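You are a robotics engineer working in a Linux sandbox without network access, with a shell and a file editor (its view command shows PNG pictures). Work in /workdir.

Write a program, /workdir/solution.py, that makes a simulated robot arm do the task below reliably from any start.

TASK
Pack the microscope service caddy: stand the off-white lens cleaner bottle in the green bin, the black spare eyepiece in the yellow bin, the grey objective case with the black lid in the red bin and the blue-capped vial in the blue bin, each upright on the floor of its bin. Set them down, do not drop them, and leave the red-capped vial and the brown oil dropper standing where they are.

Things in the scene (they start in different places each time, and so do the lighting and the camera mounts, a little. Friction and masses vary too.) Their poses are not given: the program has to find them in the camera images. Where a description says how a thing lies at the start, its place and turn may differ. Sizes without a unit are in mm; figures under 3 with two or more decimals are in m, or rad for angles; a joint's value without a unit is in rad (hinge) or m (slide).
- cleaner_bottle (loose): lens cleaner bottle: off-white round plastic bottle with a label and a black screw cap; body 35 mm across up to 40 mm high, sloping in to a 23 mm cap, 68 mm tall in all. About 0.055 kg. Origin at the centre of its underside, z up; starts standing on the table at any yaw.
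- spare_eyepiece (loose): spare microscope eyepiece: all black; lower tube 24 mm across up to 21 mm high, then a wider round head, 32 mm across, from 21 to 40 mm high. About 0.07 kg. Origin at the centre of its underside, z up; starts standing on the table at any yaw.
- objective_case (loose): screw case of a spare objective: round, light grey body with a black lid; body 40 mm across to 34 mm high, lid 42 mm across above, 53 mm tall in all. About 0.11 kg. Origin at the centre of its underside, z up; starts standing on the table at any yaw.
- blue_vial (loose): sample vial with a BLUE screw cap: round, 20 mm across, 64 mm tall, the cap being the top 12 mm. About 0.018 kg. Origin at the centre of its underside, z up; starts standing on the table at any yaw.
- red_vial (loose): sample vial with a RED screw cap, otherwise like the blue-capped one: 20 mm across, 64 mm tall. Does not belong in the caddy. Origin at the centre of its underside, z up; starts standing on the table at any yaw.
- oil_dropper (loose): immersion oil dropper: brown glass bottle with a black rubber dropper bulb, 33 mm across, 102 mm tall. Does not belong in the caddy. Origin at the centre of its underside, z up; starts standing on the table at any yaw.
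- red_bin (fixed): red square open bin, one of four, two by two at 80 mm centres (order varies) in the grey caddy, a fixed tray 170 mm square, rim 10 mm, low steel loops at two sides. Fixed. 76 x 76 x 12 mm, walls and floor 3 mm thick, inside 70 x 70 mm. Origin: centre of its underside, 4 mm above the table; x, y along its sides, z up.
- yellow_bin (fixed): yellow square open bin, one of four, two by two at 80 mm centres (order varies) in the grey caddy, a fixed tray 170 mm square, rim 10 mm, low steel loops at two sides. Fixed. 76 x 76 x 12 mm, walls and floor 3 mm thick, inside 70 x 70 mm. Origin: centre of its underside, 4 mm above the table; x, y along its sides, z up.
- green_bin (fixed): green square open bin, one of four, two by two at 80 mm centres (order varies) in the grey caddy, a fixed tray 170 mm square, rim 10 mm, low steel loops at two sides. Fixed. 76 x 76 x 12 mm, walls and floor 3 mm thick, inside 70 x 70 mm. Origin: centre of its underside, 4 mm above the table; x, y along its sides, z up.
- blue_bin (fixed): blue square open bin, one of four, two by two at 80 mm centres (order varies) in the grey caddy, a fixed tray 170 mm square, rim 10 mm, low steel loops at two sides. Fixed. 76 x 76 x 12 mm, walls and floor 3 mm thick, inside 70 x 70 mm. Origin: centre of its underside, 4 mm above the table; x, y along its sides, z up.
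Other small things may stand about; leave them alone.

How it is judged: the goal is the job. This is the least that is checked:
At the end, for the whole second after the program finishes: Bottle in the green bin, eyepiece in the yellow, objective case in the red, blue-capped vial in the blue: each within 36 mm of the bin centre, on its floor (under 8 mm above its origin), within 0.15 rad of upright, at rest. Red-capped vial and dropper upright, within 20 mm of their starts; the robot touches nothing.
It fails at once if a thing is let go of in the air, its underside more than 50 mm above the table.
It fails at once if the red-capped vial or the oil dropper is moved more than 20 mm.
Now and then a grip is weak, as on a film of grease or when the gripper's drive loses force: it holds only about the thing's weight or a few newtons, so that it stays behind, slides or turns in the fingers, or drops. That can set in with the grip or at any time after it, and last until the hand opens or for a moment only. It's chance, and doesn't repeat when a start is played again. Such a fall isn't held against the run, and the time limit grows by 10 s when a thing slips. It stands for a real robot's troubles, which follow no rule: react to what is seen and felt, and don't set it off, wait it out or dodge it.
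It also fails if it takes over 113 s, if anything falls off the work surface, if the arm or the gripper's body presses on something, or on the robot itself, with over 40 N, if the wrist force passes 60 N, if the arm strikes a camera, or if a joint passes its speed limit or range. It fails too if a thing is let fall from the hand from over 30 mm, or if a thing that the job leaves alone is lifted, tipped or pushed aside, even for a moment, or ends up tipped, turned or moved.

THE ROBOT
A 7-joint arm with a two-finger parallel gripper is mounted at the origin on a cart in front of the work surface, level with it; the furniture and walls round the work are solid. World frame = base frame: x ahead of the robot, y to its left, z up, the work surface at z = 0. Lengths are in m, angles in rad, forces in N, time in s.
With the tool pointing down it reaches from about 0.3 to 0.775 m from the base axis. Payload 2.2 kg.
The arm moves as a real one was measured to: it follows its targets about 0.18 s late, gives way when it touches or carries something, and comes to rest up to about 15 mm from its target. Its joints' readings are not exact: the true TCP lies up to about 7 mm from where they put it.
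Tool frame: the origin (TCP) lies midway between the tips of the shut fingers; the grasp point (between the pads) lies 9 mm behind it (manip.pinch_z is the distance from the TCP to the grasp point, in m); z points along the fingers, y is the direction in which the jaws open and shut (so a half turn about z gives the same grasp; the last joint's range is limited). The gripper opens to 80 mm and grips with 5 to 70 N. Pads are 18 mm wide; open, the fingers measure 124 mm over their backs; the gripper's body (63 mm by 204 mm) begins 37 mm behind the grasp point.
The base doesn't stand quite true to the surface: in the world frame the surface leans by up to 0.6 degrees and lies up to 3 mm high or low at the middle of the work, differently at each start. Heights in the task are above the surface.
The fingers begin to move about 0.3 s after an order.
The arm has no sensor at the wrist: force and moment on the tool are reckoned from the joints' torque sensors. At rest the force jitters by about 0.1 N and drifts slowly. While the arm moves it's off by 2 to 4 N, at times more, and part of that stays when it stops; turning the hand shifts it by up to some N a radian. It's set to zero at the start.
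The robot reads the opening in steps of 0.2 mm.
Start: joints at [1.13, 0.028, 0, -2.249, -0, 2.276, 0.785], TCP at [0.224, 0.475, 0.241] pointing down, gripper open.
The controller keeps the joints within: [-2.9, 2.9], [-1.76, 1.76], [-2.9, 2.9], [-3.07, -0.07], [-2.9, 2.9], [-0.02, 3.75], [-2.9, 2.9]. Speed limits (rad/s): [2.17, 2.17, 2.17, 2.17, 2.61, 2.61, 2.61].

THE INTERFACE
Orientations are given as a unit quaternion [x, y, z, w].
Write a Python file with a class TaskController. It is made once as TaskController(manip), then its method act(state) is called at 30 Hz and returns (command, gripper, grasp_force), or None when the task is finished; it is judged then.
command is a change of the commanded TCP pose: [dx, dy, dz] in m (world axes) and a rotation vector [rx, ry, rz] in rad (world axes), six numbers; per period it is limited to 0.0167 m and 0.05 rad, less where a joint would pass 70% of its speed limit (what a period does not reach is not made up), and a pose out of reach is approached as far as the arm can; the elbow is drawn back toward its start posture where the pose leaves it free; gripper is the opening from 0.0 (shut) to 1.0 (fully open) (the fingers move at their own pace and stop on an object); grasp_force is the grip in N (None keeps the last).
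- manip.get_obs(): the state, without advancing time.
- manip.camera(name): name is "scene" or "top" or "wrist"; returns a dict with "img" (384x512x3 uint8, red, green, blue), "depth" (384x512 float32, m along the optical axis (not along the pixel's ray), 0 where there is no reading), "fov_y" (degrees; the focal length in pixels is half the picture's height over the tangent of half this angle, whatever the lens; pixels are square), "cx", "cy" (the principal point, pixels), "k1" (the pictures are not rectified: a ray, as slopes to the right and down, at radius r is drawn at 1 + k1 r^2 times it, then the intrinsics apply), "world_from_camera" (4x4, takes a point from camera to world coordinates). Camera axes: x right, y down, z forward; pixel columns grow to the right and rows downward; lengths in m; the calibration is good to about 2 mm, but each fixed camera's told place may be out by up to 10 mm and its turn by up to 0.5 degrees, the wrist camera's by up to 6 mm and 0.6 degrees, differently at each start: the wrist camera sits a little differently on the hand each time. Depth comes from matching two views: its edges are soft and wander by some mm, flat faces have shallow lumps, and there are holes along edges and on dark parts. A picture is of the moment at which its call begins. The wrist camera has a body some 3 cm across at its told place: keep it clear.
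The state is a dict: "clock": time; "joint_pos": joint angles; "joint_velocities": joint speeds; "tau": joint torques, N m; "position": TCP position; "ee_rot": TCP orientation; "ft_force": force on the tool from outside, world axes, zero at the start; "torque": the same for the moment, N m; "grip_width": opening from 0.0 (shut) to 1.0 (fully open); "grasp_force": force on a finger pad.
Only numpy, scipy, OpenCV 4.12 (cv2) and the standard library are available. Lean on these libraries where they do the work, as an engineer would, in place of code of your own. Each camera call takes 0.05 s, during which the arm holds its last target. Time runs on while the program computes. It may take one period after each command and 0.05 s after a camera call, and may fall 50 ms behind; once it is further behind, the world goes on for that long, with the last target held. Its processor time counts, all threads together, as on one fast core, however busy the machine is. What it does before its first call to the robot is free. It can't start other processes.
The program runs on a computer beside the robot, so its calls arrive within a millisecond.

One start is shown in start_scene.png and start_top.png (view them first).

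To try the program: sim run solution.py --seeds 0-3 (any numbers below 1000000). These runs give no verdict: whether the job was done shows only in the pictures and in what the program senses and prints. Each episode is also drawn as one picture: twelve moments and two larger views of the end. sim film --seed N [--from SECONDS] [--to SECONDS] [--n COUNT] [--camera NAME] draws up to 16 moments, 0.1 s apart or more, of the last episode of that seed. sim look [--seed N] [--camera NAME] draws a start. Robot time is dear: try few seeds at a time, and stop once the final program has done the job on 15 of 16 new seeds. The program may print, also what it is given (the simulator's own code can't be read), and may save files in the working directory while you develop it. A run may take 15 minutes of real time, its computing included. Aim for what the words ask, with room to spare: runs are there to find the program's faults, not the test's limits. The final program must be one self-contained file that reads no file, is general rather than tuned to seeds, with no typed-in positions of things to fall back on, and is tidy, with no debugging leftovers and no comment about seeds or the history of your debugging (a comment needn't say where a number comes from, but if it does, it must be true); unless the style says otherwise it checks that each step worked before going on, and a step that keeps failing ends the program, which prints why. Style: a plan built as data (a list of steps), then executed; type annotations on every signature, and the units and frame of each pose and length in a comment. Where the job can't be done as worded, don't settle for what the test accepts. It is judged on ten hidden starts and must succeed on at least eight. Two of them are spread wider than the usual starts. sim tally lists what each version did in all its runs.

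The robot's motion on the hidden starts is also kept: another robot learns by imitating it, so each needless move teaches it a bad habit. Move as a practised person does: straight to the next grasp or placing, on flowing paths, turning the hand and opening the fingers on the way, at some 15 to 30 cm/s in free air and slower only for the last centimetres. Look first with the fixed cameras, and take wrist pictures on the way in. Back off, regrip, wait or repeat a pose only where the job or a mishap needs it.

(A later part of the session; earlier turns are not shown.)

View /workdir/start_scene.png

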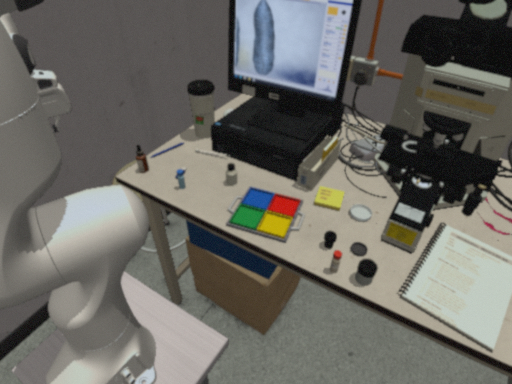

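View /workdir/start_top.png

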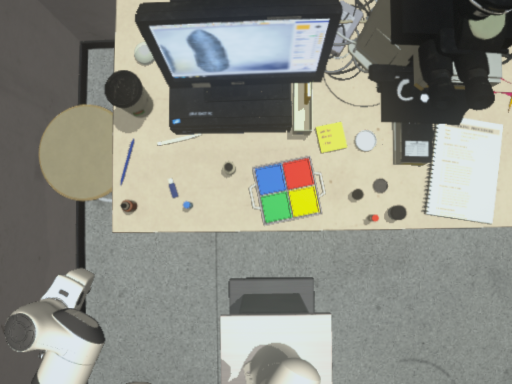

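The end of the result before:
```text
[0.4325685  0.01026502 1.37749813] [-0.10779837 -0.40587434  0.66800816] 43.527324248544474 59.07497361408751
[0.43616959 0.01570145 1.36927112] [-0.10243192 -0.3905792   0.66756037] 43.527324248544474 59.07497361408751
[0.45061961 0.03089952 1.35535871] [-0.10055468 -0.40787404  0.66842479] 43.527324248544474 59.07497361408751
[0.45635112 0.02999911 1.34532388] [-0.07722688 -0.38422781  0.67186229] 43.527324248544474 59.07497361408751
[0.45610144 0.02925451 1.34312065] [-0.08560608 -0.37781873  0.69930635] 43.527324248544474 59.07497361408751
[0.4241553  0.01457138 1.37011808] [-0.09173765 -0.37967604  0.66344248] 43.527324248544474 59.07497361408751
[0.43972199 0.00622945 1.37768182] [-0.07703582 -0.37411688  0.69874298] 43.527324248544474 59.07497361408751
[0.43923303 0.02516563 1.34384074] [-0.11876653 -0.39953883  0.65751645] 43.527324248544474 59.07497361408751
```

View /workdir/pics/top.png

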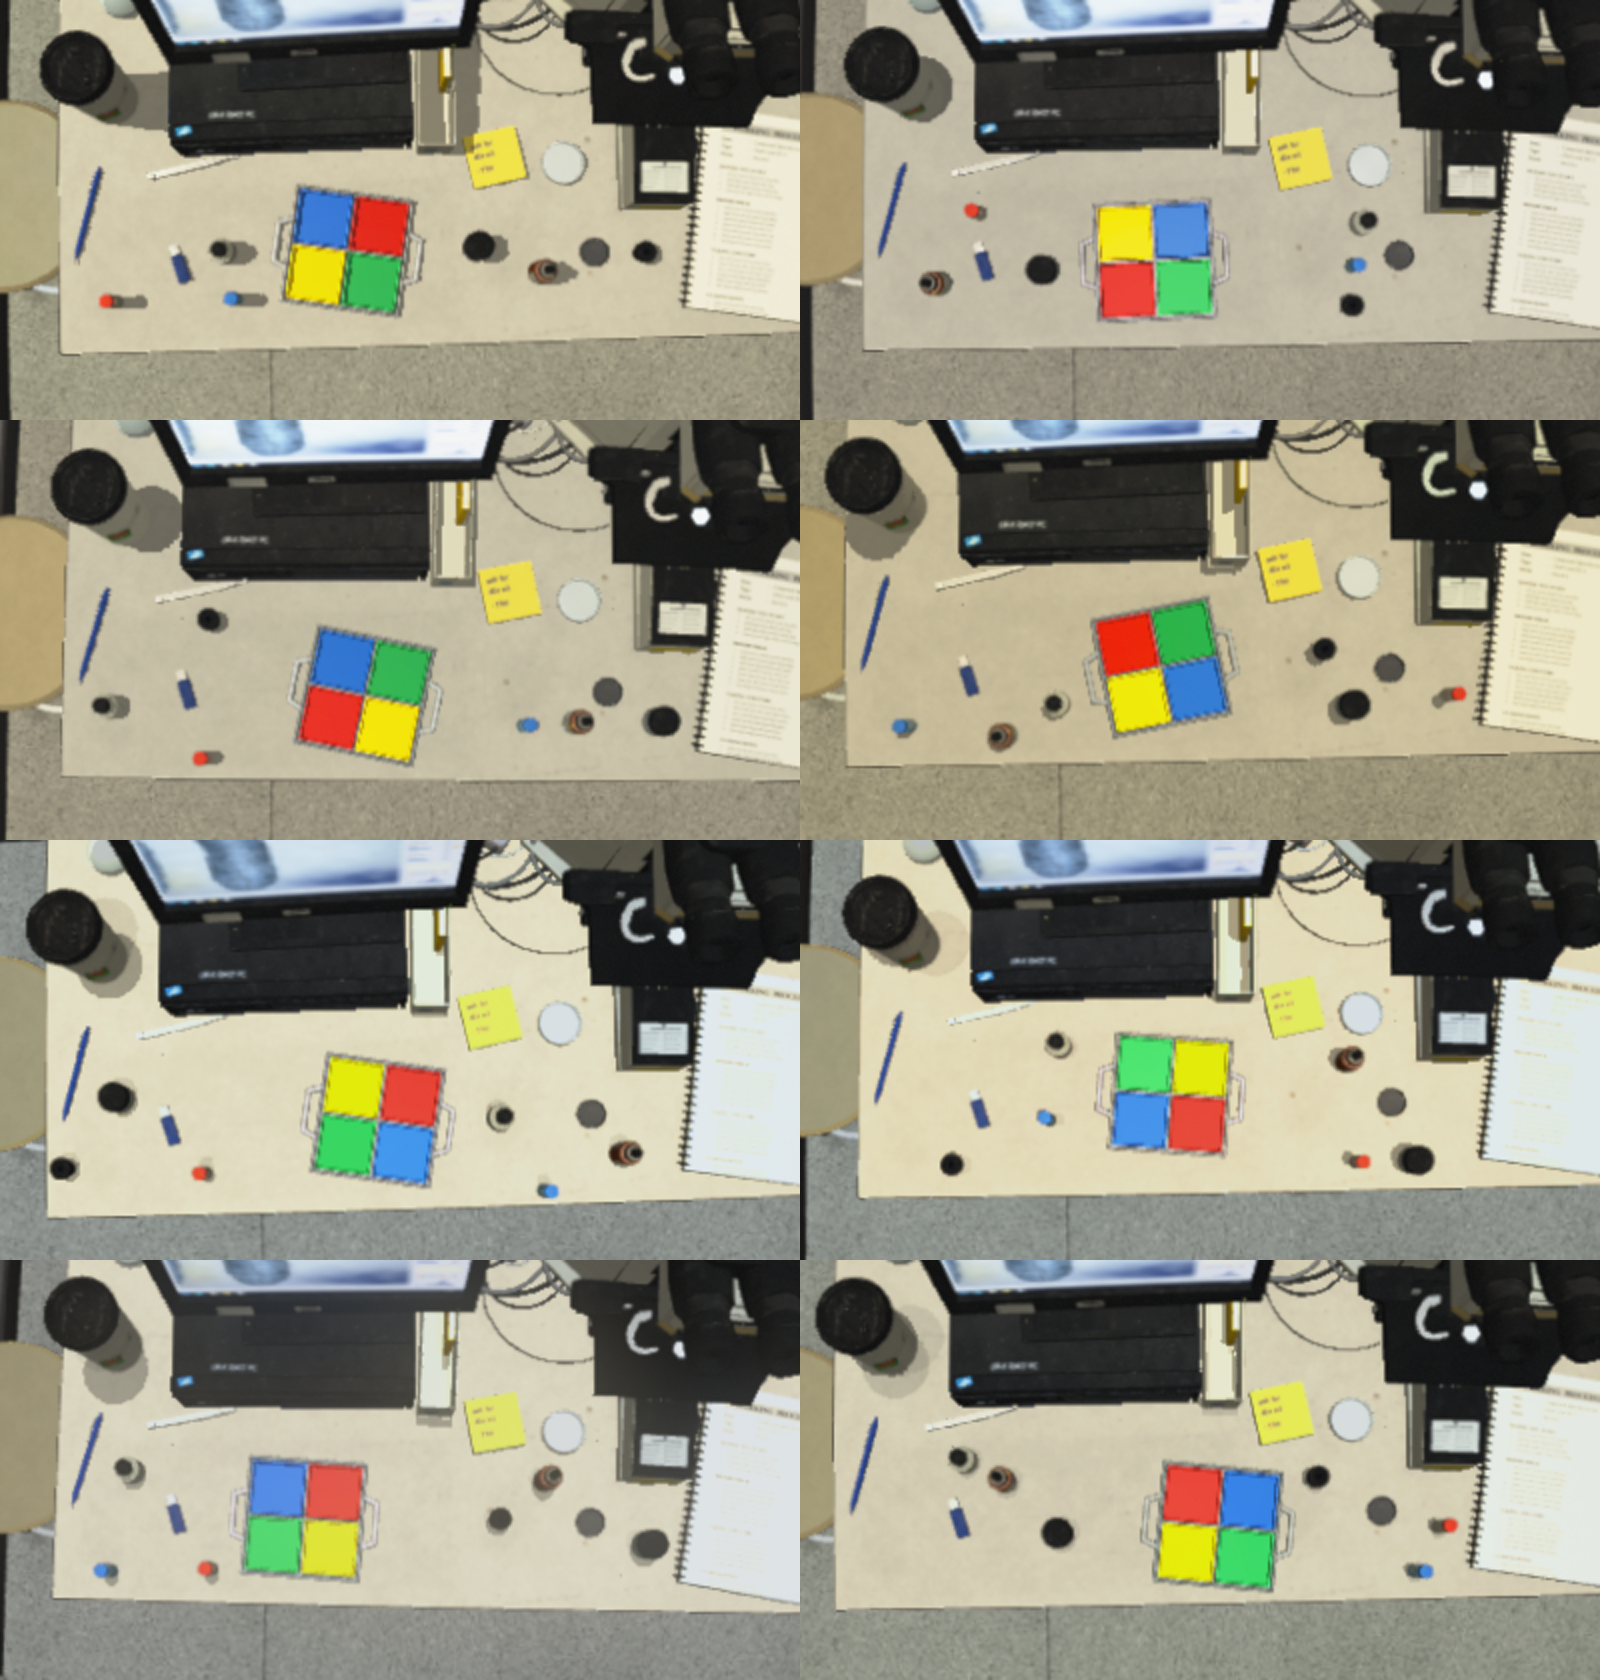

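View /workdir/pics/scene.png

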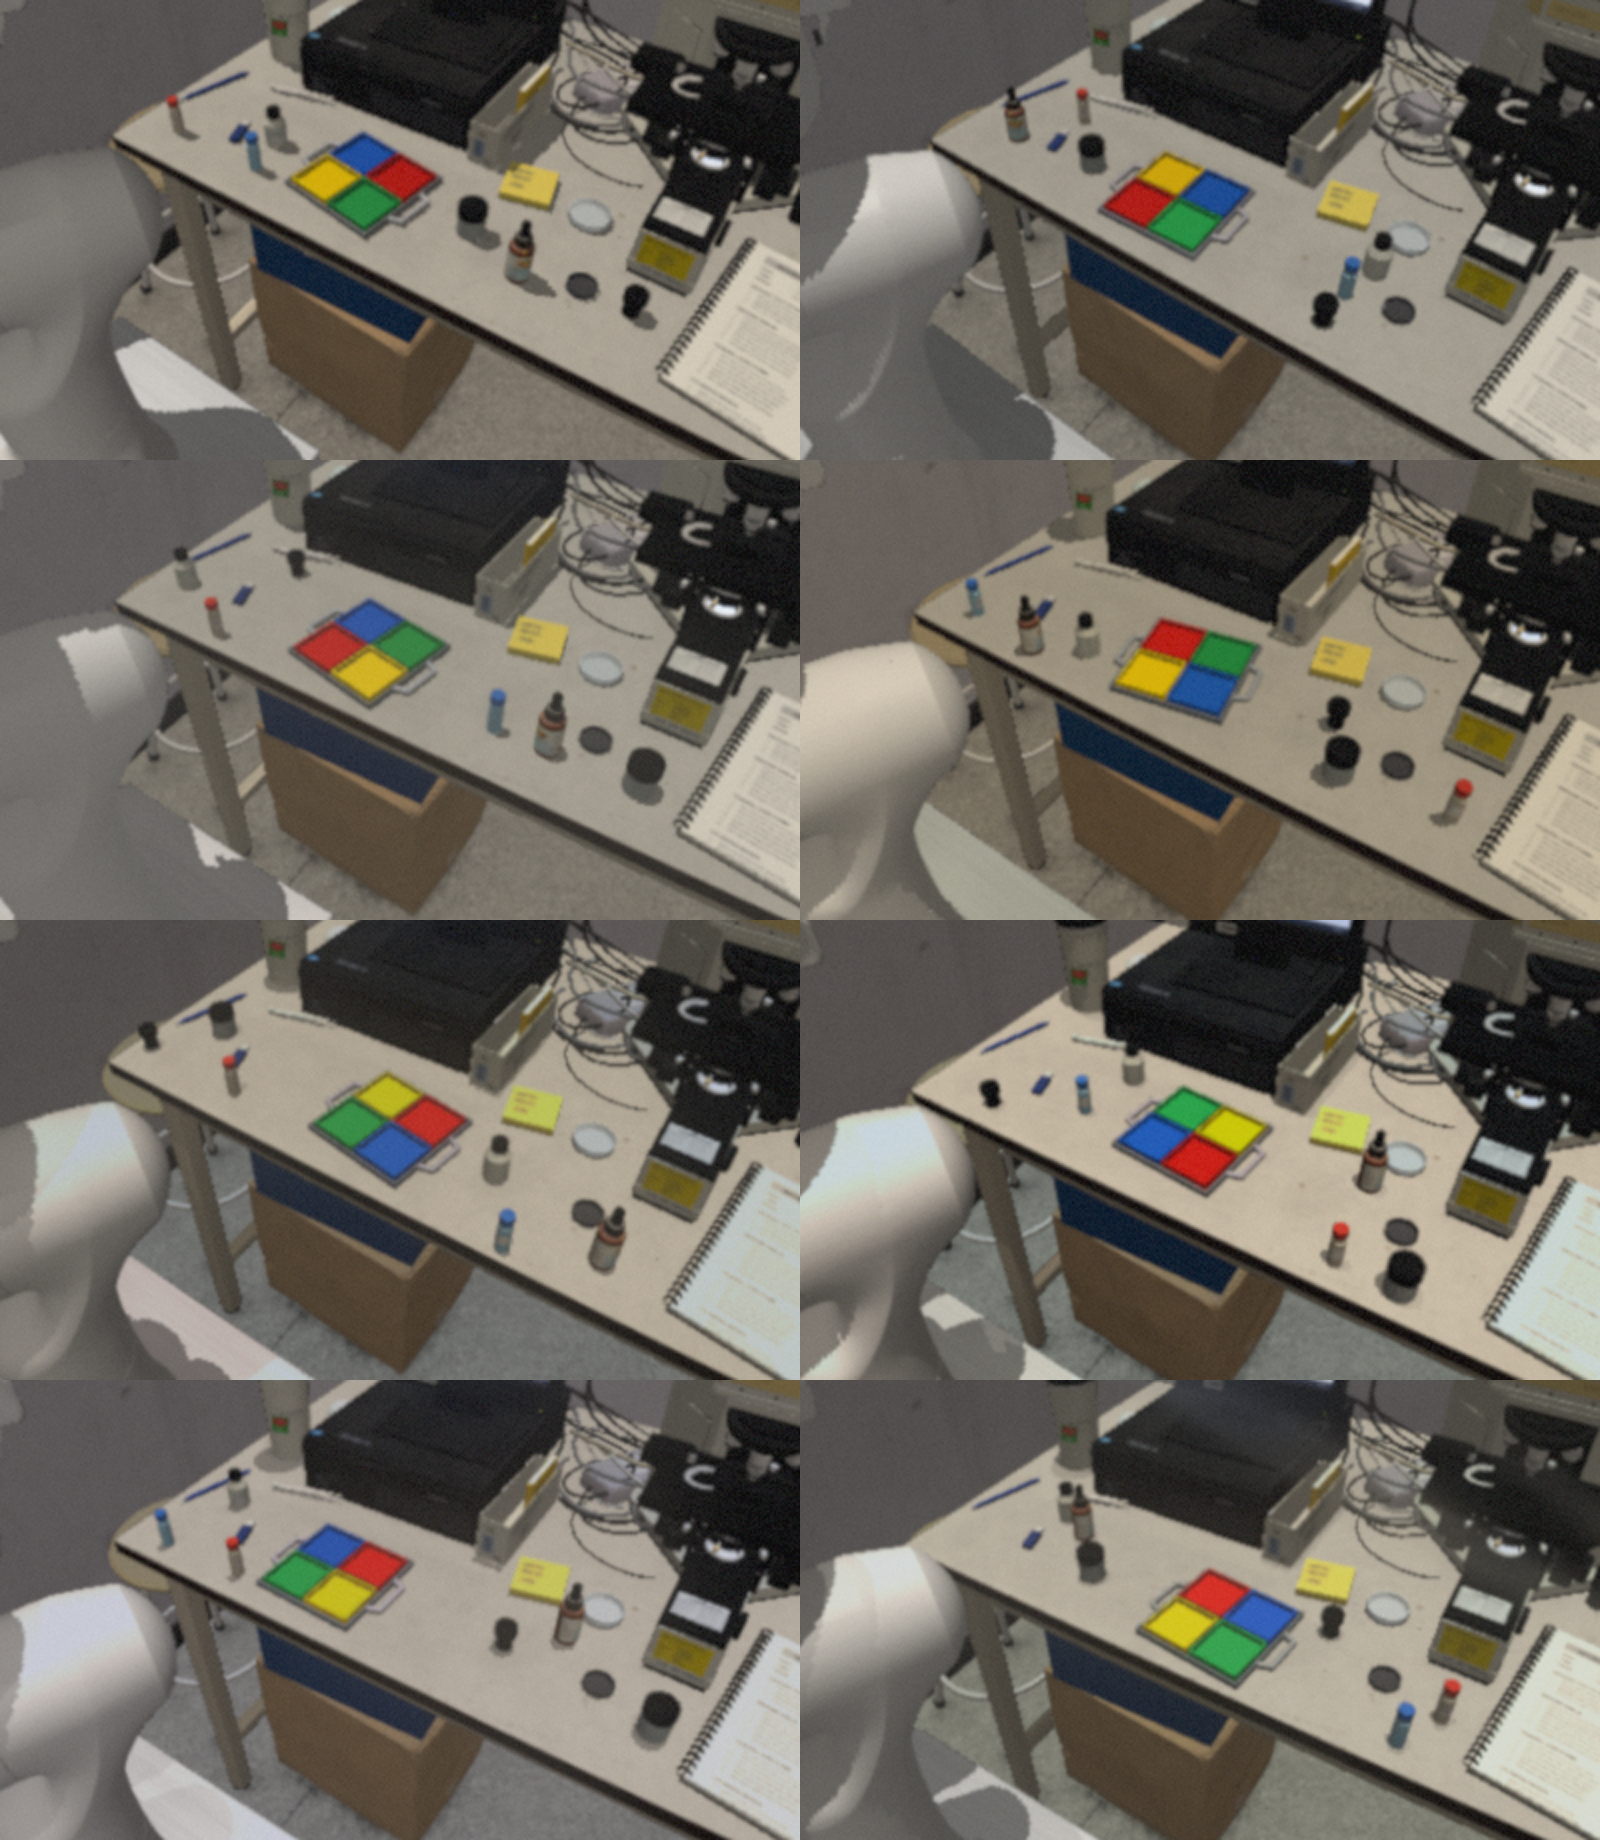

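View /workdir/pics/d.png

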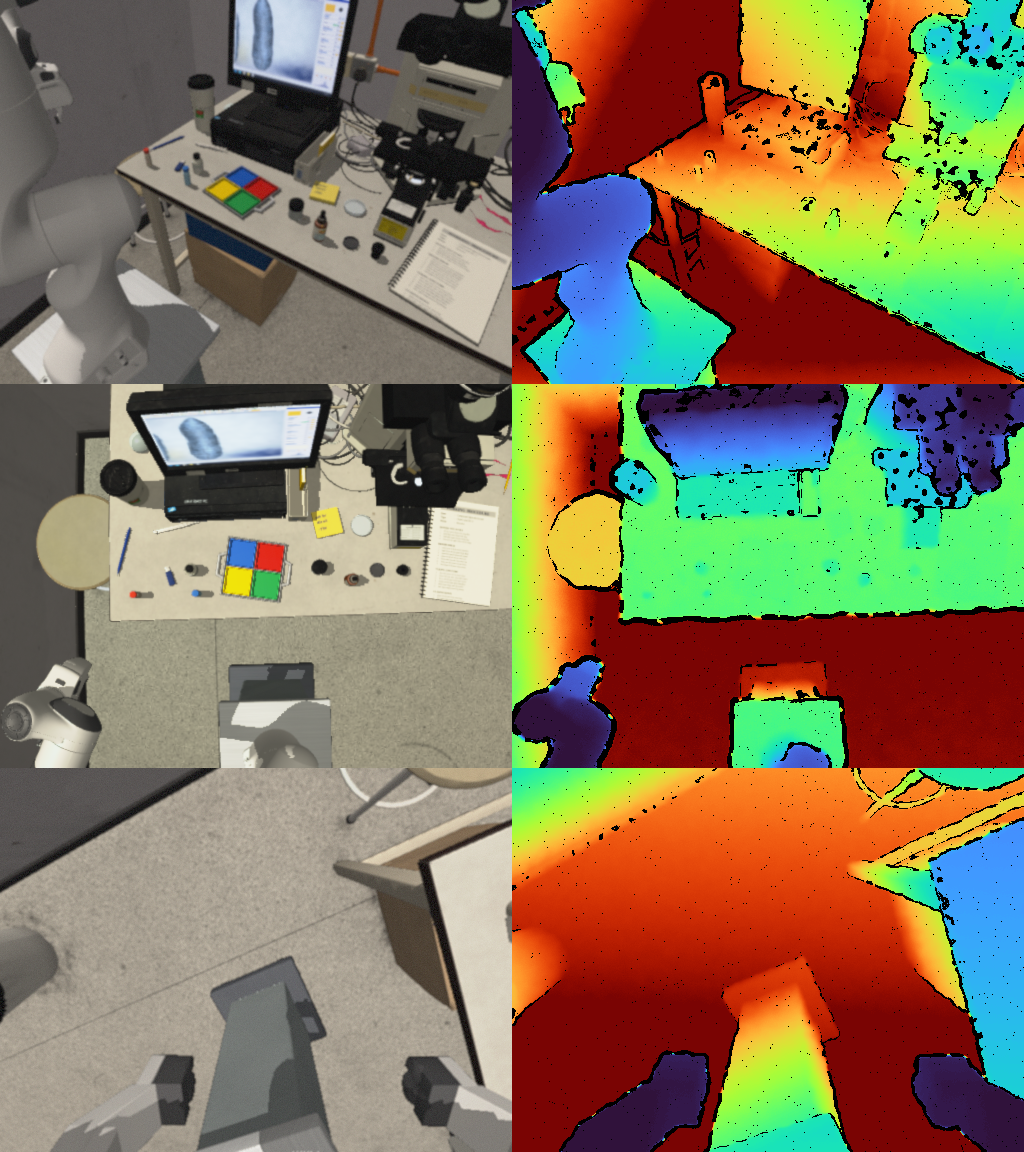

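```bash
cd /workdir; cat > v2.py <<'E'
import numpy as np, pickle, cv2, glob
from scipy.spatial.transform import Rotation as R
np.set_printoptions(precision=4,suppress=True,linewidth=150)
D=[pickle.load(open(f,'rb')) for f in sorted(glob.glob('data/s*.pkl'))]
def rays(c):
    f=192/np.tan(np.radians(c['fov_y'])/2)
    u,v=np.meshgrid(np.arange(512),np.arange(384))
    x=(u-c['cx'])/f;y=(v-c['cy'])/f
    a,b=x.copy(),y.copy()
    for i in range(8):
        s=1+c['k1']*(a*a+b*b);a=x/s;b=y/s
    return np.stack([a,b,np.ones_like(a)],-1)
def cloud(c):
    T=c['world_from_camera'];return (rays(c)*c['depth'][...,None])@T[:3,:3].T+T[:3,3]
if __name__=='__main__':
  for cam,sl in (('top',np.s_[60:270,80:480]),('scene',np.s_[100:330,60:460])):
    ims=[]
    for d in D:
        P=cloud(d[cam]); ok=d[cam]['depth']>0
        m=ok&(abs(P[...,2])<.025)&(P[...,0]>.36)&(P[...,0]<.65)&(abs(P[...,1])<.4)
        Q=P[m];A=np.c_[Q[:,:2]-[.5,0],np.ones(len(Q))];w=np.ones(len(Q),bool)
        for t in (.01,.006,.004,.004):
            p=np.linalg.lstsq(A[w],Q[w,2],rcond=None)[0];r=Q[:,2]-A@p;w=abs(r)<t
        print(cam,p,r[w].std())
        h=P[...,2]-((P[...,0]-.5)*p[0]+P[...,1]*p[1]+p[2])
        c=cv2.applyColorMap((np.clip((h+.01)/.12,0,1)*255).astype(np.uint8),cv2.COLORMAP_TURBO);c[~ok]=255
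        ims.append(cv2.resize(c[sl],None,fx=2,fy=2,interpolation=cv2.INTER_NEAREST))
    cv2.imwrite(f'pics/{cam}h.png',np.vstack([np.hstack(ims[i:i+2]) for i in range(0,8,2)]))
  for d in D:
    s=d['state'];T=np.eye(4);T[:3,:3]=R.from_quat(s['ee_rot']).as_matrix();T[:3,3]=s['position']
    X=np.linalg.inv(T)@d['wrist']['world_from_camera'];print(X[:3].ravel())
  print(R.from_quat(s['ee_rot']).as_matrix())
  d=D[0];P=cloud(d['top'])
  for nm,(u,v) in dict(lap=(240,110),scr=(240,75),scrtop=(240,15),cup=(118,95),mic=(430,85),mic2=(410,110),mic3=(480,90),cal=(410,148),nb=(460,170),box=(298,120),tl=(115,230),tr=(420,225)).items(): print(nm,P[v,u])
E
python3 v2.py
```

View /workdir/pics/toph.png

View /workdir/pics/sceneh.png

```text
top [0.0044 0.0102 0.0034] 0.002157949554360852
top [ 0.0078 -0.0038  0.0015] 0.002164892770510124
top [-0.0037  0.0043  0.0112] 0.002135989643458707
top [-0.0076  0.0047 -0.003 ] 0.002162389673603361
top [-0.0073 -0.0013 -0.007 ] 0.002134055565676015
top [ 0.003   0.0088 -0.0084] 0.002190822769566547
top [-0.0083 -0.002   0.0089] 0.002175670197468527
top [ 0.0084  0.0068 -0.0025] 0.002161089183274627
scene [0.011  0.0167 0.0016] 0.0018587311654276024
scene [ 0.021   0.0018 -0.0094] 0.0018485710141366094
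scene [-0.0011  0.0156  0.0051] 0.0018263500915206123
scene [-0.0002  0.007   0.0005] 0.0017810382807834737
scene [-0.0043 -0.0007  0.004 ] 0.0018120597981344507
scene [ 0.0061  0.0068 -0.0008] 0.0018277565836307063
scene [-0.0024  0.0042  0.01  ] 0.0017740428359936035
scene [ 0.0063  0.0133 -0.0003] 0.001849889358865559
[ 0.0007 -0.9408 -0.339   0.0724  1.      0.0007 -0.     -0.0136  0.0003 -0.339   0.9408 -0.0914]
[ 0.0007 -0.9408 -0.339   0.0724  1.      0.0007 -0.     -0.0136  0.0003 -0.339   0.9408 -0.0914]
[ 0.0007 -0.9408 -0.339   0.0724  1.      0.0007 -0.     -0.0136  0.0003 -0.339   0.9408 -0.0914]
[ 0.0007 -0.9408 -0.339   0.0724  1.      0.0007 -0.     -0.0136  0.0003 -0.339   0.9408 -0.0914]
[ 0.0007 -0.9408 -0.339   0.0724  1.      0.0007 -0.     -0.0136  0.0003 -0.339   0.9408 -0.0914]
[ 0.0007 -0.9408 -0.339   0.0724  1.      0.0007 -0.     -0.0136  0.0003 -0.339   0.9408 -0.0914]
[ 0.0007 -0.9408 -0.339   0.0724  1.      0.0007 -0.     -0.0136  0.0003 -0.339   0.9408 -0.0914]
[ 0.0007 -0.9408 -0.339   0.0724  1.      0.0007 -0.     -0.0136  0.0003 -0.339   0.9408 -0.0914]
[[ 0.4267  0.9044  0.0007]
 [ 0.9044 -0.4267  0.0014]
 [ 0.0015 -0.     -1.    ]]
lap [0.7303 0.0781 0.1065]
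scr [0.7743 0.067  0.2766]
scrtop [0.8032 0.0505 0.5455]
cup [0.7596 0.382  0.2012]
mic [ 0.6774 -0.3027  0.4985]
mic2 [0.4326 0.0103 1.3775]
mic3 [ 0.6602 -0.3894  0.5233]
cal [ 0.6155 -0.3788  0.0957]
nb [ 0.5599 -0.5508  0.0097]
box [ 0.7198 -0.0837  0.0017]
tl [0.4168 0.4556 0.0051]
tr [ 0.4029 -0.4531 -0.0843]
```

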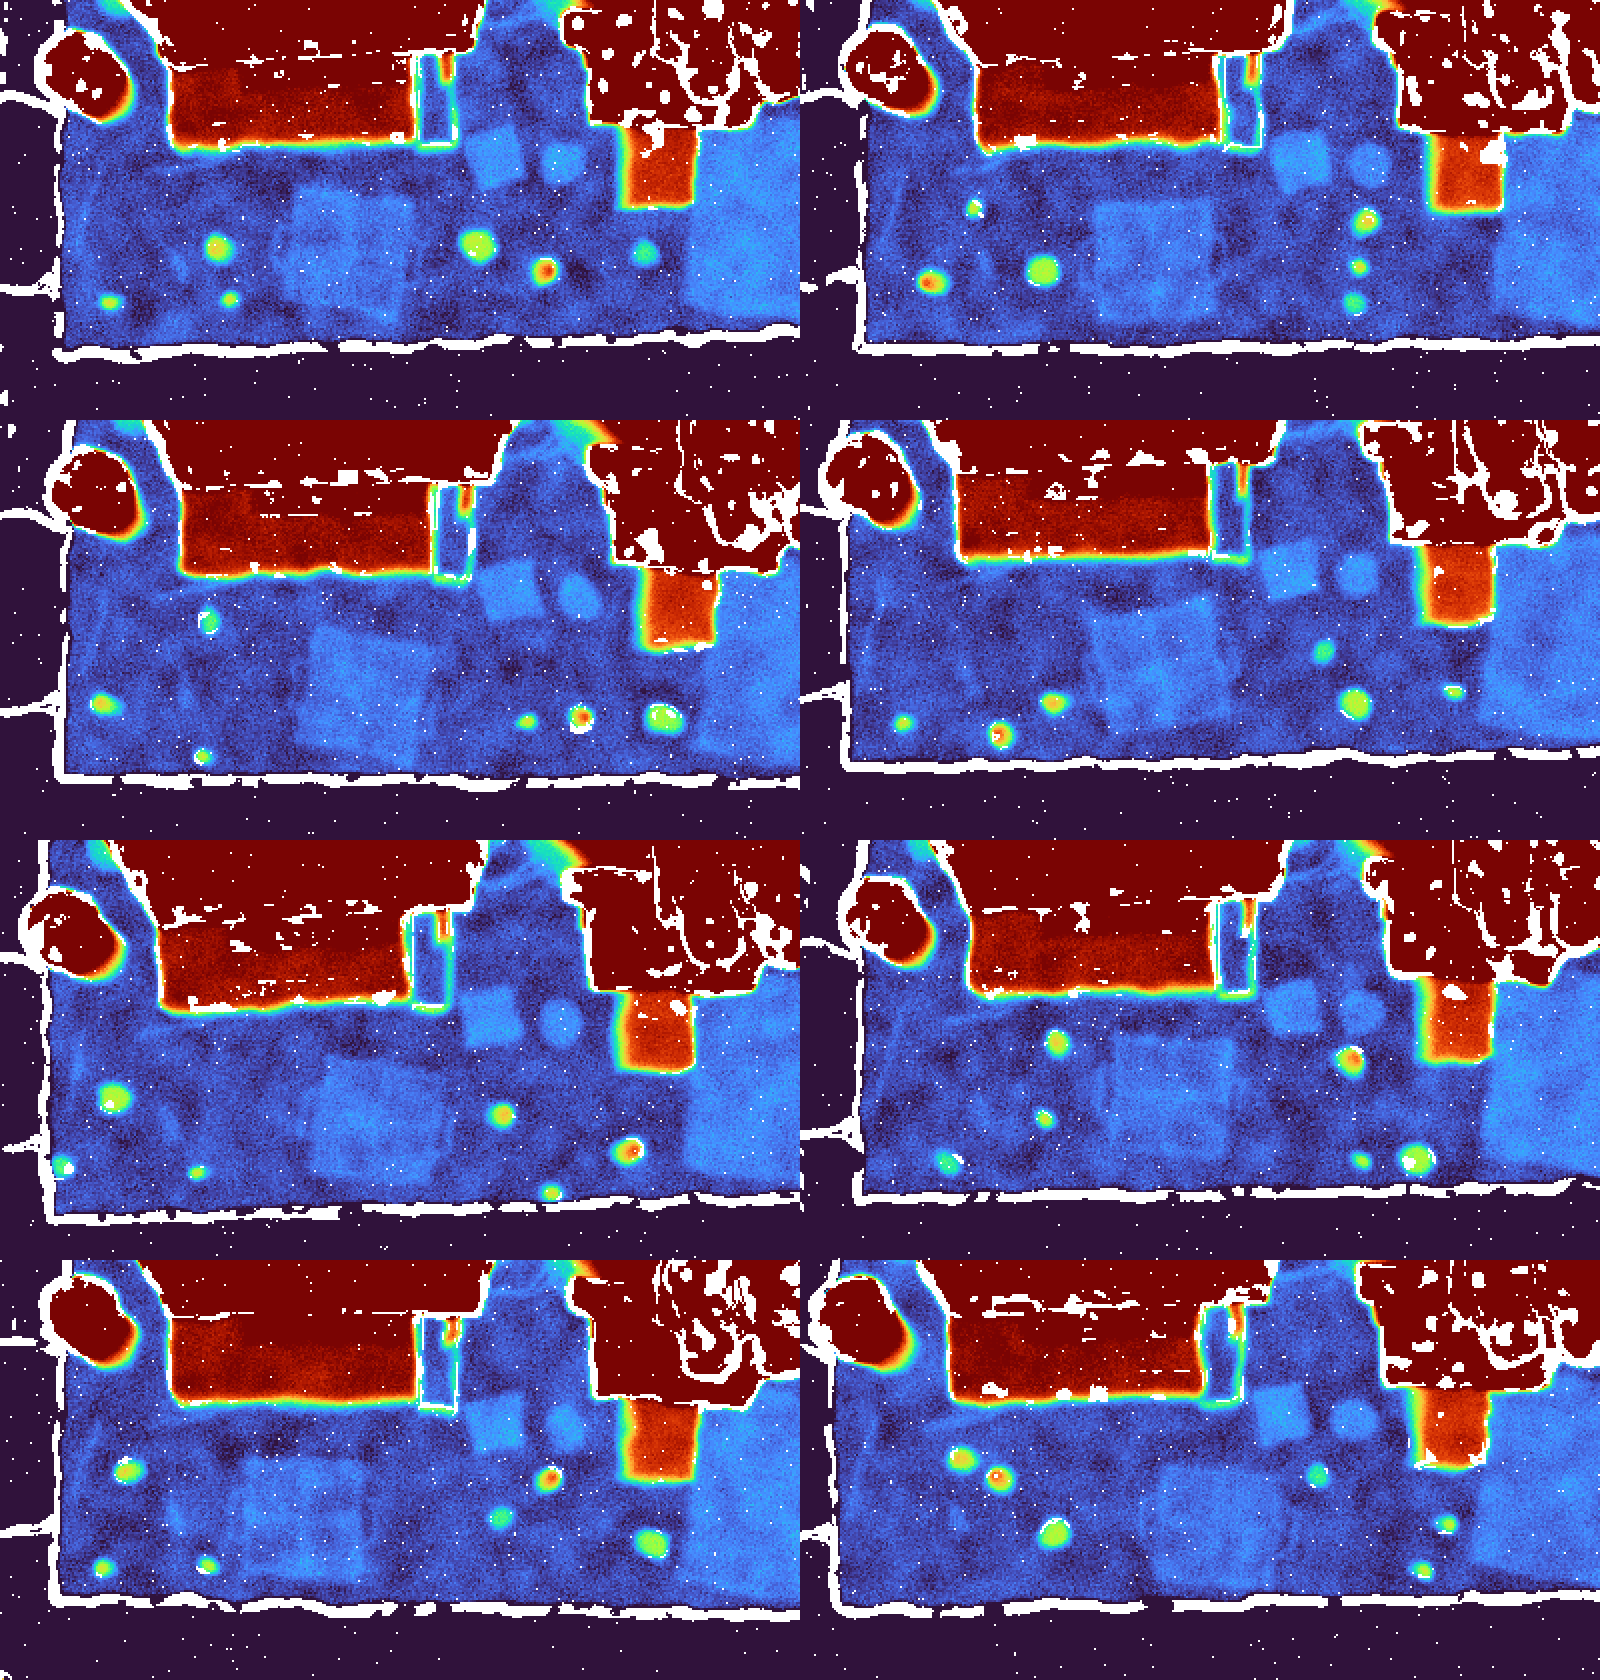

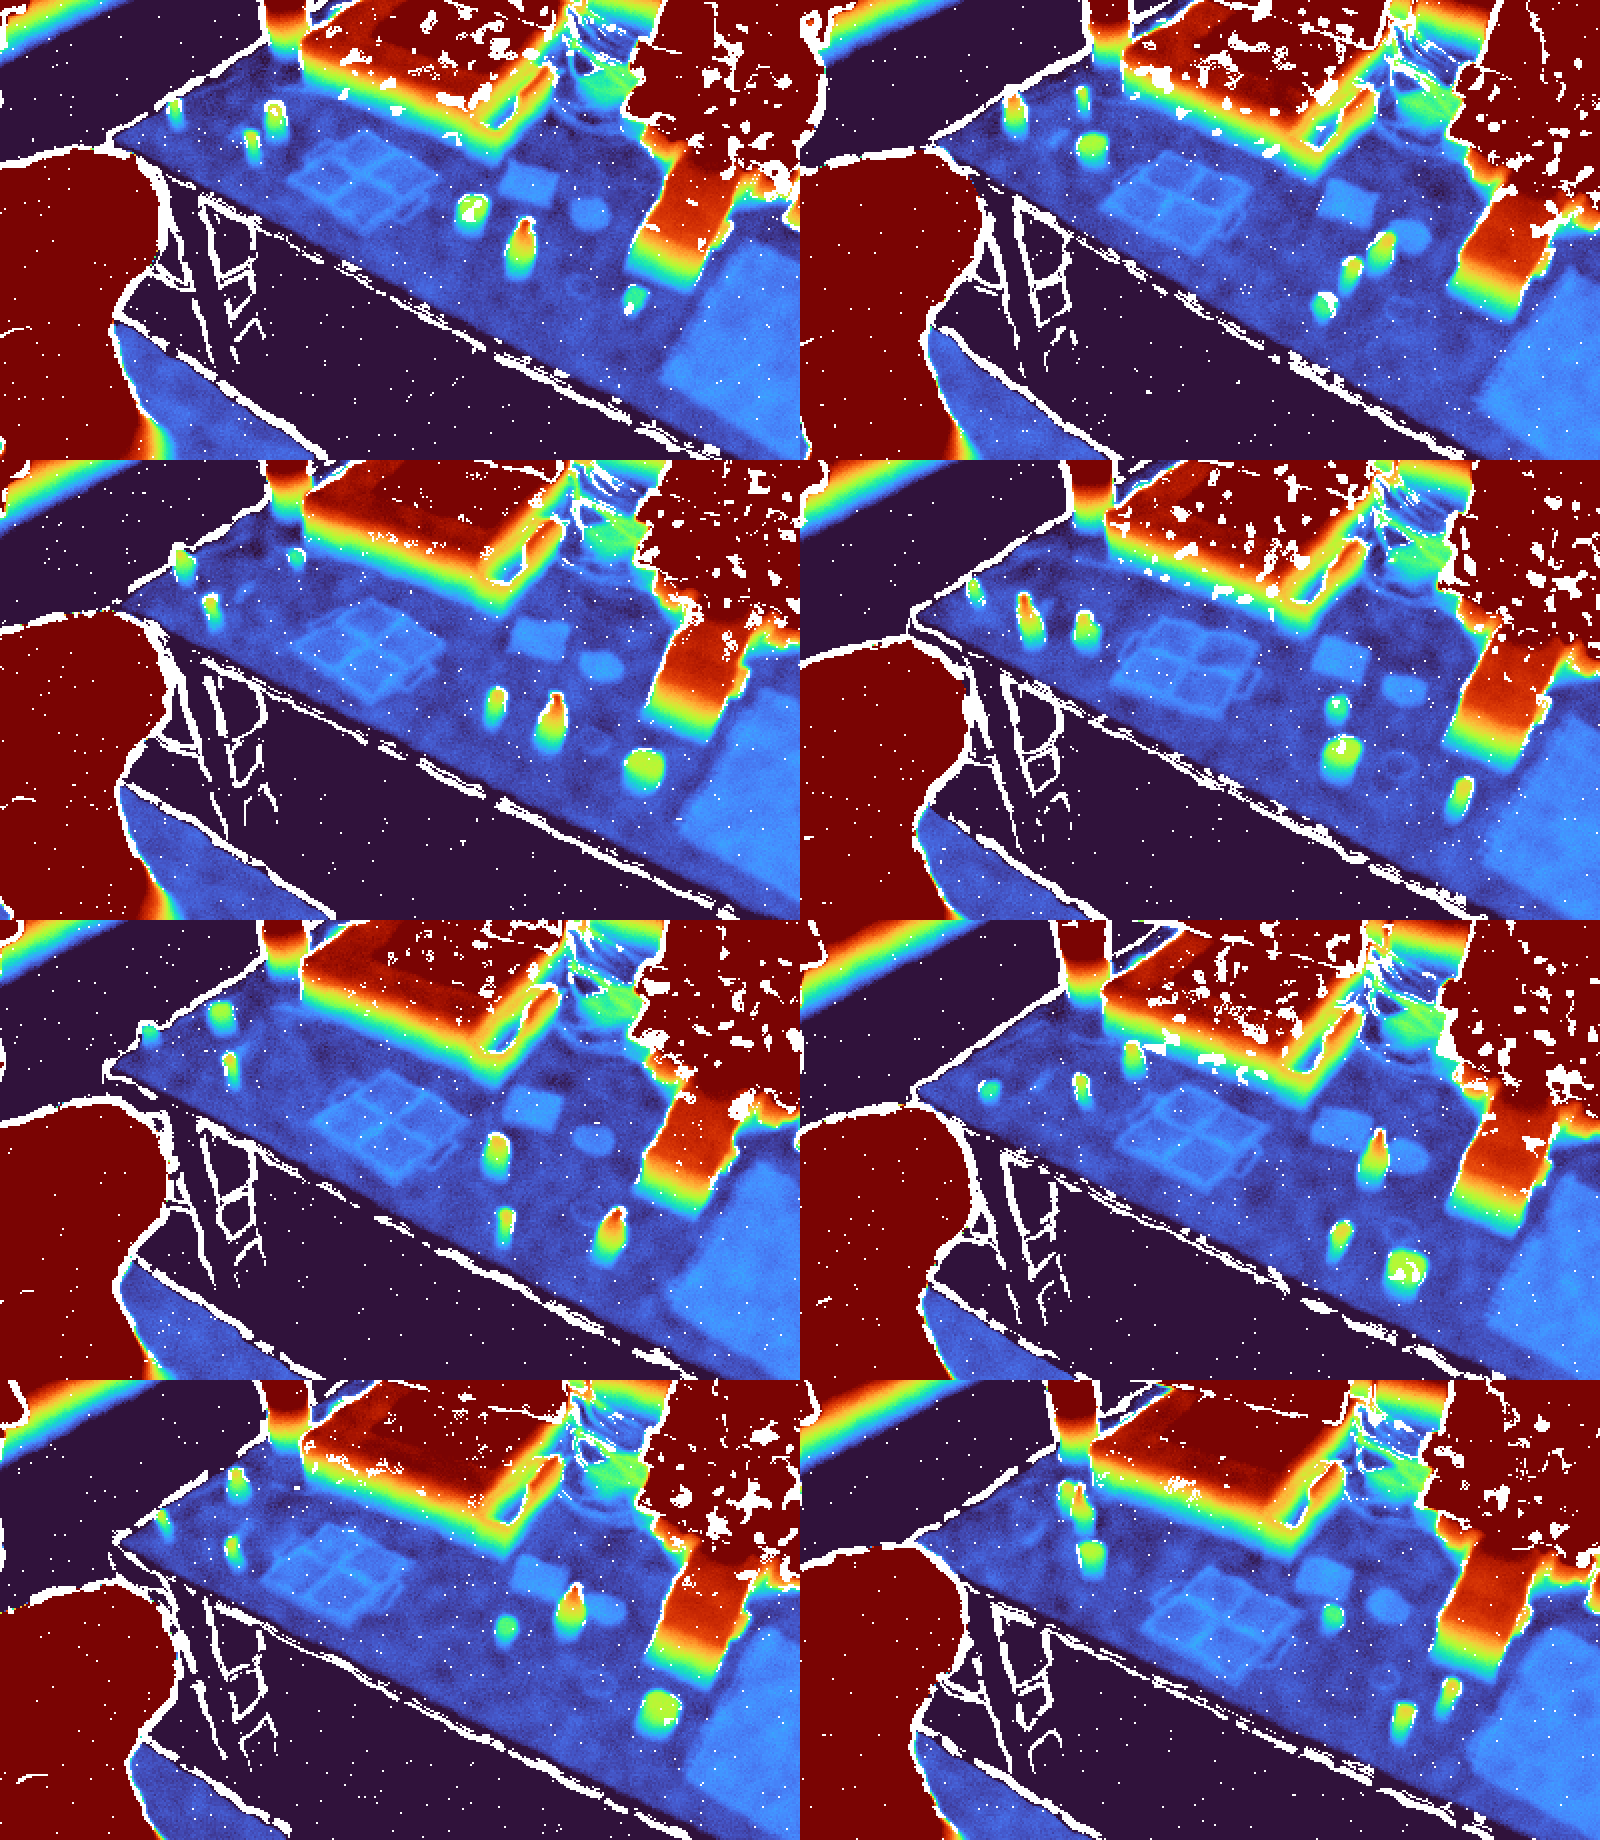

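```bash
cd /workdir; cat > v3.py <<'E'
from v2 import *
def level(P,ok):
    m=ok&(abs(P[...,2])<.025)&(P[...,0]>.36)&(P[...,0]<.65)&(abs(P[...,1])<.4)
    Q=P[m];A=np.c_[Q[:,:2],np.ones(len(Q))];w=np.ones(len(Q),bool)
    for t in (.01,.006,.004,.004):
        p=np.linalg.lstsq(A[w],Q[w,2],rcond=None)[0];r=Q[:,2]-A@p;w=abs(r)<t
    return P[...,2]-(P[...,0]*p[0]+P[...,1]*p[1]+p[2])
def blobs(c):
    P=cloud(c);ok=c['depth']>0;h=level(P,ok)
    img=c['img'].astype(float);tab=np.median(img[ok&(abs(h)<.003)&(P[...,0]>.4)],0)
    n=img/tab
    dark=n.max(-1)<.42
    m=((ok&(h>.024))|(~ok&dark)).astype(np.uint8)
    k,L,st,ce=cv2.connectedComponentsWithStats(m)
    out=[]
    for i in range(1,k):
        if not 15<st[i,4]<500: continue
        b=(L==i);v=b&ok
        if v.sum()<3: continue
        p=np.median(P[v],0)
        if p[0]<.36 or p[0]>.72 or abs(p[1])>.5: continue
        bb=cv2.dilate(b.astype(np.uint8),np.ones((5,5)))>0
        red=(n[...,0]-n[...,1:].max(-1)>.35)&bb; blue=(n[...,2]-n[...,0]>.4)&bb
        d=lambda x:round(2*np.sqrt(x.sum()/np.pi)*(1.36-np.percentile(h[v],90))/481*1000,1)
        out.append((p[:2],np.percentile(h[v],90),d(b),d(dark&bb),d(red),d(blue),n[bb].min(0)))
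    return out,tab
if __name__=='__main__':
  for d in D:
    o,tab=blobs(d['top']);print(tab)
    for b in sorted(o,key=lambda b:b[1]):print('  ',b[0],round(b[1]*1000),*b[2:])
  ims=[cv2.resize(d['wrist']['img'][250:,:],None,fx=1.6,fy=1.6,interpolation=cv2.INTER_CUBIC) for d in D]
  cv2.imwrite('pics/w.png',np.vstack([np.hstack(ims[i:i+2]) for i in range(0,8,2)])[...,::-1])
E
python3 v3.py
cat > fly.py <<'E'
import numpy as np, pickle, sys
sys.path.insert(0,'/workdir')
from scipy.spatial.transform import Rotation as R
from v3 import blobs
class TaskController:
    def __init__(s,m): s.m=m; s.g=s.run(); s.log=[]; s.pics=[]
    def act(s,st):
        s.st=st
        r=next(s.g,None)
        if r is None: pickle.dump((s.log,s.pics),open('/workdir/fly.pkl','wb'))
        return r
    def move(s,p,yaw,T,g=1.,snap=()):
        p0=s.c.copy();y0=s.yaw;n=int(T*30)
        for i in range(1,n+1):
            u=i/n;u=u*u*(3-2*u);q=p0+(p-p0)*u;y=y0+(yaw-y0)*u
            if i in snap: s.pics.append((s.m.get_obs(),s.m.camera('wrist')))
            d=np.r_[q-s.c,0,0,y-s.yaw];s.c=q;s.yaw=y
            s.log.append((s.st,q.copy(),y,g))
            yield d,g,20.
    def run(s):
        s.c=s.st['position'].copy();M=R.from_quat(s.st['ee_rot']).as_matrix();s.yaw=np.arctan2(M[1,0],M[0,0])
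        tops=[s.m.camera('top') for _ in range(2)];pickle.dump(tops,open('/workdir/tops.pkl','wb'))
        o,_=blobs(tops[0]);o=sorted(o,key=lambda b:-b[0][1])
        first=True
        for b in o:
            if b[1]>.075 or b[4]>12: continue
            p=np.r_[b[0],.17];T=np.linalg.norm(p-s.c)/.17+.4
            yield from s.move(p,np.arctan2(p[1],p[0])*.5,T,snap=(int(T*30)-5,))
            yield from s.move(np.r_[b[0],.12],s.yaw,.6,snap=(12,))
            yield from s.move(s.c.copy(),s.yaw,.8,snap=(23,))
            if first:
                yield from s.move(s.c.copy(),s.yaw,1.5,g=0.,snap=(44,))
                yield from s.move(s.c.copy(),s.yaw,1.2,g=.5,snap=(35,))
                for k in range(3):
                    dd=np.zeros(3);dd[k]=.02
                    yield from s.move(s.c+dd,s.yaw,1.0)
                first=False
            yield from s.move(np.r_[s.c[:2],.17],s.yaw,.5)
E
sim run fly.py --seeds 0
```

View /workdir/pics/w.png

```text
[210. 200. 172.]
   [ 0.5167 -0.3697] 38 27.7 30.4 0.0 0.0 [0.081  0.085  0.1163]
   [ 0.5341 -0.1319] 55 46.4 41.3 0.0 0.0 [0.1286 0.135  0.1512]
   [0.4693 0.2143] 58 22.2 0.0 0.0 18.3 [0.2476 0.375  0.4593]
   [0.4687 0.3827] 59 24.0 8.1 18.3 0.0 [0.4    0.27   0.1977]
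   [0.539  0.2282] 61 37.6 21.8 0.0 0.0 [0.1476 0.155  0.1686]
   [ 0.493  -0.2183] 83 35.9 16.9 0.0 0.0 [0.1381 0.145  0.1221]
[194. 187. 167.]
   [ 0.6856 -0.1118] 35 15.5 0.0 0.0 0.0 [0.5361 0.5348 0.515 ]
   [ 0.4482 -0.2414] 39 25.5 29.1 0.0 0.0 [0.0928 0.0856 0.1317]
   [ 0.664  -0.0907] 44 19.5 0.0 0.0 0.0 [0.4175 0.4492 0.485 ]
   [0.4976 0.1894] 52 42.5 40.9 0.0 0.0 [0.1392 0.1444 0.1557]
   [0.5842 0.2876] 57 20.0 0.0 19.1 0.0 [0.5155 0.3262 0.2575]
   [ 0.4971 -0.2468] 59 22.6 0.0 0.0 19.1 [0.2887 0.4492 0.5629]
   [ 0.5585 -0.255 ] 64 34.4 20.6 0.0 0.0 [0.1701 0.1711 0.1856]
   [0.4826 0.3402] 78 36.7 19.3 0.0 0.0 [0.1289 0.139  0.1497]
[198. 191. 166.]
   [0.6134 0.2508] 42 29.0 30.1 0.0 0.0 [0.0808 0.089  0.1265]
   [ 0.4761 -0.37  ] 51 43.5 41.7 0.0 0.0 [0.1313 0.1361 0.1566]
   [0.4281 0.2553] 54 19.6 0.0 19.6 0.0 [0.5404 0.3246 0.247 ]
   [ 0.474  -0.1814] 57 22.9 0.0 0.0 20.3 [0.3232 0.5654 0.7349]
   [0.4977 0.3918] 63 31.9 21.5 0.0 0.0 [0.1414 0.1466 0.1627]
   [ 0.4817 -0.2499] 82 29.8 16.1 0.0 0.0 [0.1465 0.1466 0.1687]
[200. 188. 154.]
   [ 0.5319 -0.1938] 38 25.9 30.1 0.0 0.0 [0.08   0.0851 0.1299]
   [ 0.6597 -0.076 ] 46 28.3 0.0 0.0 0.0 [0.39   0.4202 0.4675]
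   [ 0.4705 -0.3722] 54 19.6 0.0 19.4 0.0 [0.485  0.2766 0.2013]
   [ 0.4594 -0.2339] 55 42.0 42.1 0.0 0.0 [0.12   0.1277 0.1494]
   [0.4437 0.3827] 58 23.9 0.0 0.0 19.6 [0.28   0.4734 0.5779]
   [0.4674 0.1758] 65 32.1 20.6 0.0 0.0 [0.16   0.1649 0.1818]
   [0.4264 0.2446] 79 34.9 16.2 0.0 0.0 [0.135  0.1489 0.1753]
[225. 220. 193.]
   [0.4591 0.4407] 41 27.5 31.7 0.0 0.0 [0.0756 0.0773 0.0881]
   [0.5491 0.3582] 55 42.4 44.1 0.0 0.0 [0.0844 0.0955 0.0984]
   [0.4425 0.2484] 57 20.3 3.1 18.6 0.0 [0.3911 0.3    0.228 ]
   [ 0.3983 -0.2298] 60 23.0 0.0 0.0 18.8 [0.2711 0.3909 0.4508]
   [ 0.5055 -0.1662] 64 33.6 21.7 0.0 0.0 [0.1556 0.15   0.1658]
   [ 0.4487 -0.3342] 80 36.8 27.5 0.0 0.0 [0.1067 0.1091 0.0518]
[226. 218. 185.]
   [0.4391 0.3296] 38 29.3 28.6 0.0 0.0 [0.0708 0.0688 0.1081]
   [ 0.432  -0.3297] 52 43.4 43.5 0.0 0.0 [0.0885 0.0917 0.1027]
   [ 0.4291 -0.2498] 52 21.3 8.1 18.1 0.0 [0.3717 0.2982 0.2432]
   [ 0.7124 -0.0558] 53 12.3 7.5 0.0 0.0 [0.2301 0.2339 0.2432]
   [0.4959 0.1888] 59 22.4 0.0 0.0 19.3 [0.2832 0.4174 0.5081]
   [0.6013 0.1689] 61 32.7 20.7 0.0 0.0 [0.1593 0.1606 0.1676]
   [ 0.566  -0.2363] 77 36.9 26.1 0.0 0.0 [0.1106 0.1101 0.0541]
[215. 211. 189.]
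   [ 0.5183 -0.1751] 39 27.2 26.8 0.0 0.0 [0.3581 0.3555 0.3545]
   [ 0.6653 -0.0853] 47 19.7 0.0 0.0 0.0 [0.4326 0.4502 0.4603]
   [ 0.4873 -0.3865] 49 40.9 39.7 0.0 0.0 [0.3349 0.3365 0.3492]
   [0.4415 0.2268] 54 22.1 0.0 17.9 0.0 [0.5116 0.4028 0.3704]
   [0.4347 0.374 ] 56 24.1 0.0 0.0 18.1 [0.3209 0.4408 0.4974]
   [0.568  0.3435] 60 33.9 20.5 0.0 0.0 [0.3023 0.2986 0.3069]
   [ 0.5687 -0.2352] 79 32.9 15.3 0.0 0.0 [0.3535 0.3555 0.3386]
[212. 205. 179.]
   [ 0.5679 -0.2109] 37 26.1 30.6 0.0 0.0 [0.0802 0.078  0.1117]
   [0.4896 0.1504] 53 41.5 41.2 0.0 0.0 [0.1274 0.1268 0.1453]
   [ 0.4972 -0.3886] 54 23.7 12.3 18.9 0.0 [0.3915 0.2439 0.2011]
   [ 0.4362 -0.3526] 54 22.3 0.0 0.0 19.1 [0.1934 0.3415 0.4358]
   [0.5915 0.2731] 64 36.7 22.3 0.0 0.0 [0.1462 0.1512 0.1676]
   [0.5642 0.2211] 78 35.8 18.5 0.0 0.0 [0.1226 0.122  0.1397]
seed 0: ran (23.59 s, 0.06 s of it while the program computed)
  peaks (forces smoothed over 0.04 s; joint_speed as a share of its limit): {'wrist_N': 0.99, 'joint_speed': 0.19}
seed 0 drawn, picture: /workdir/pics/film_9_0.png
1 run
```

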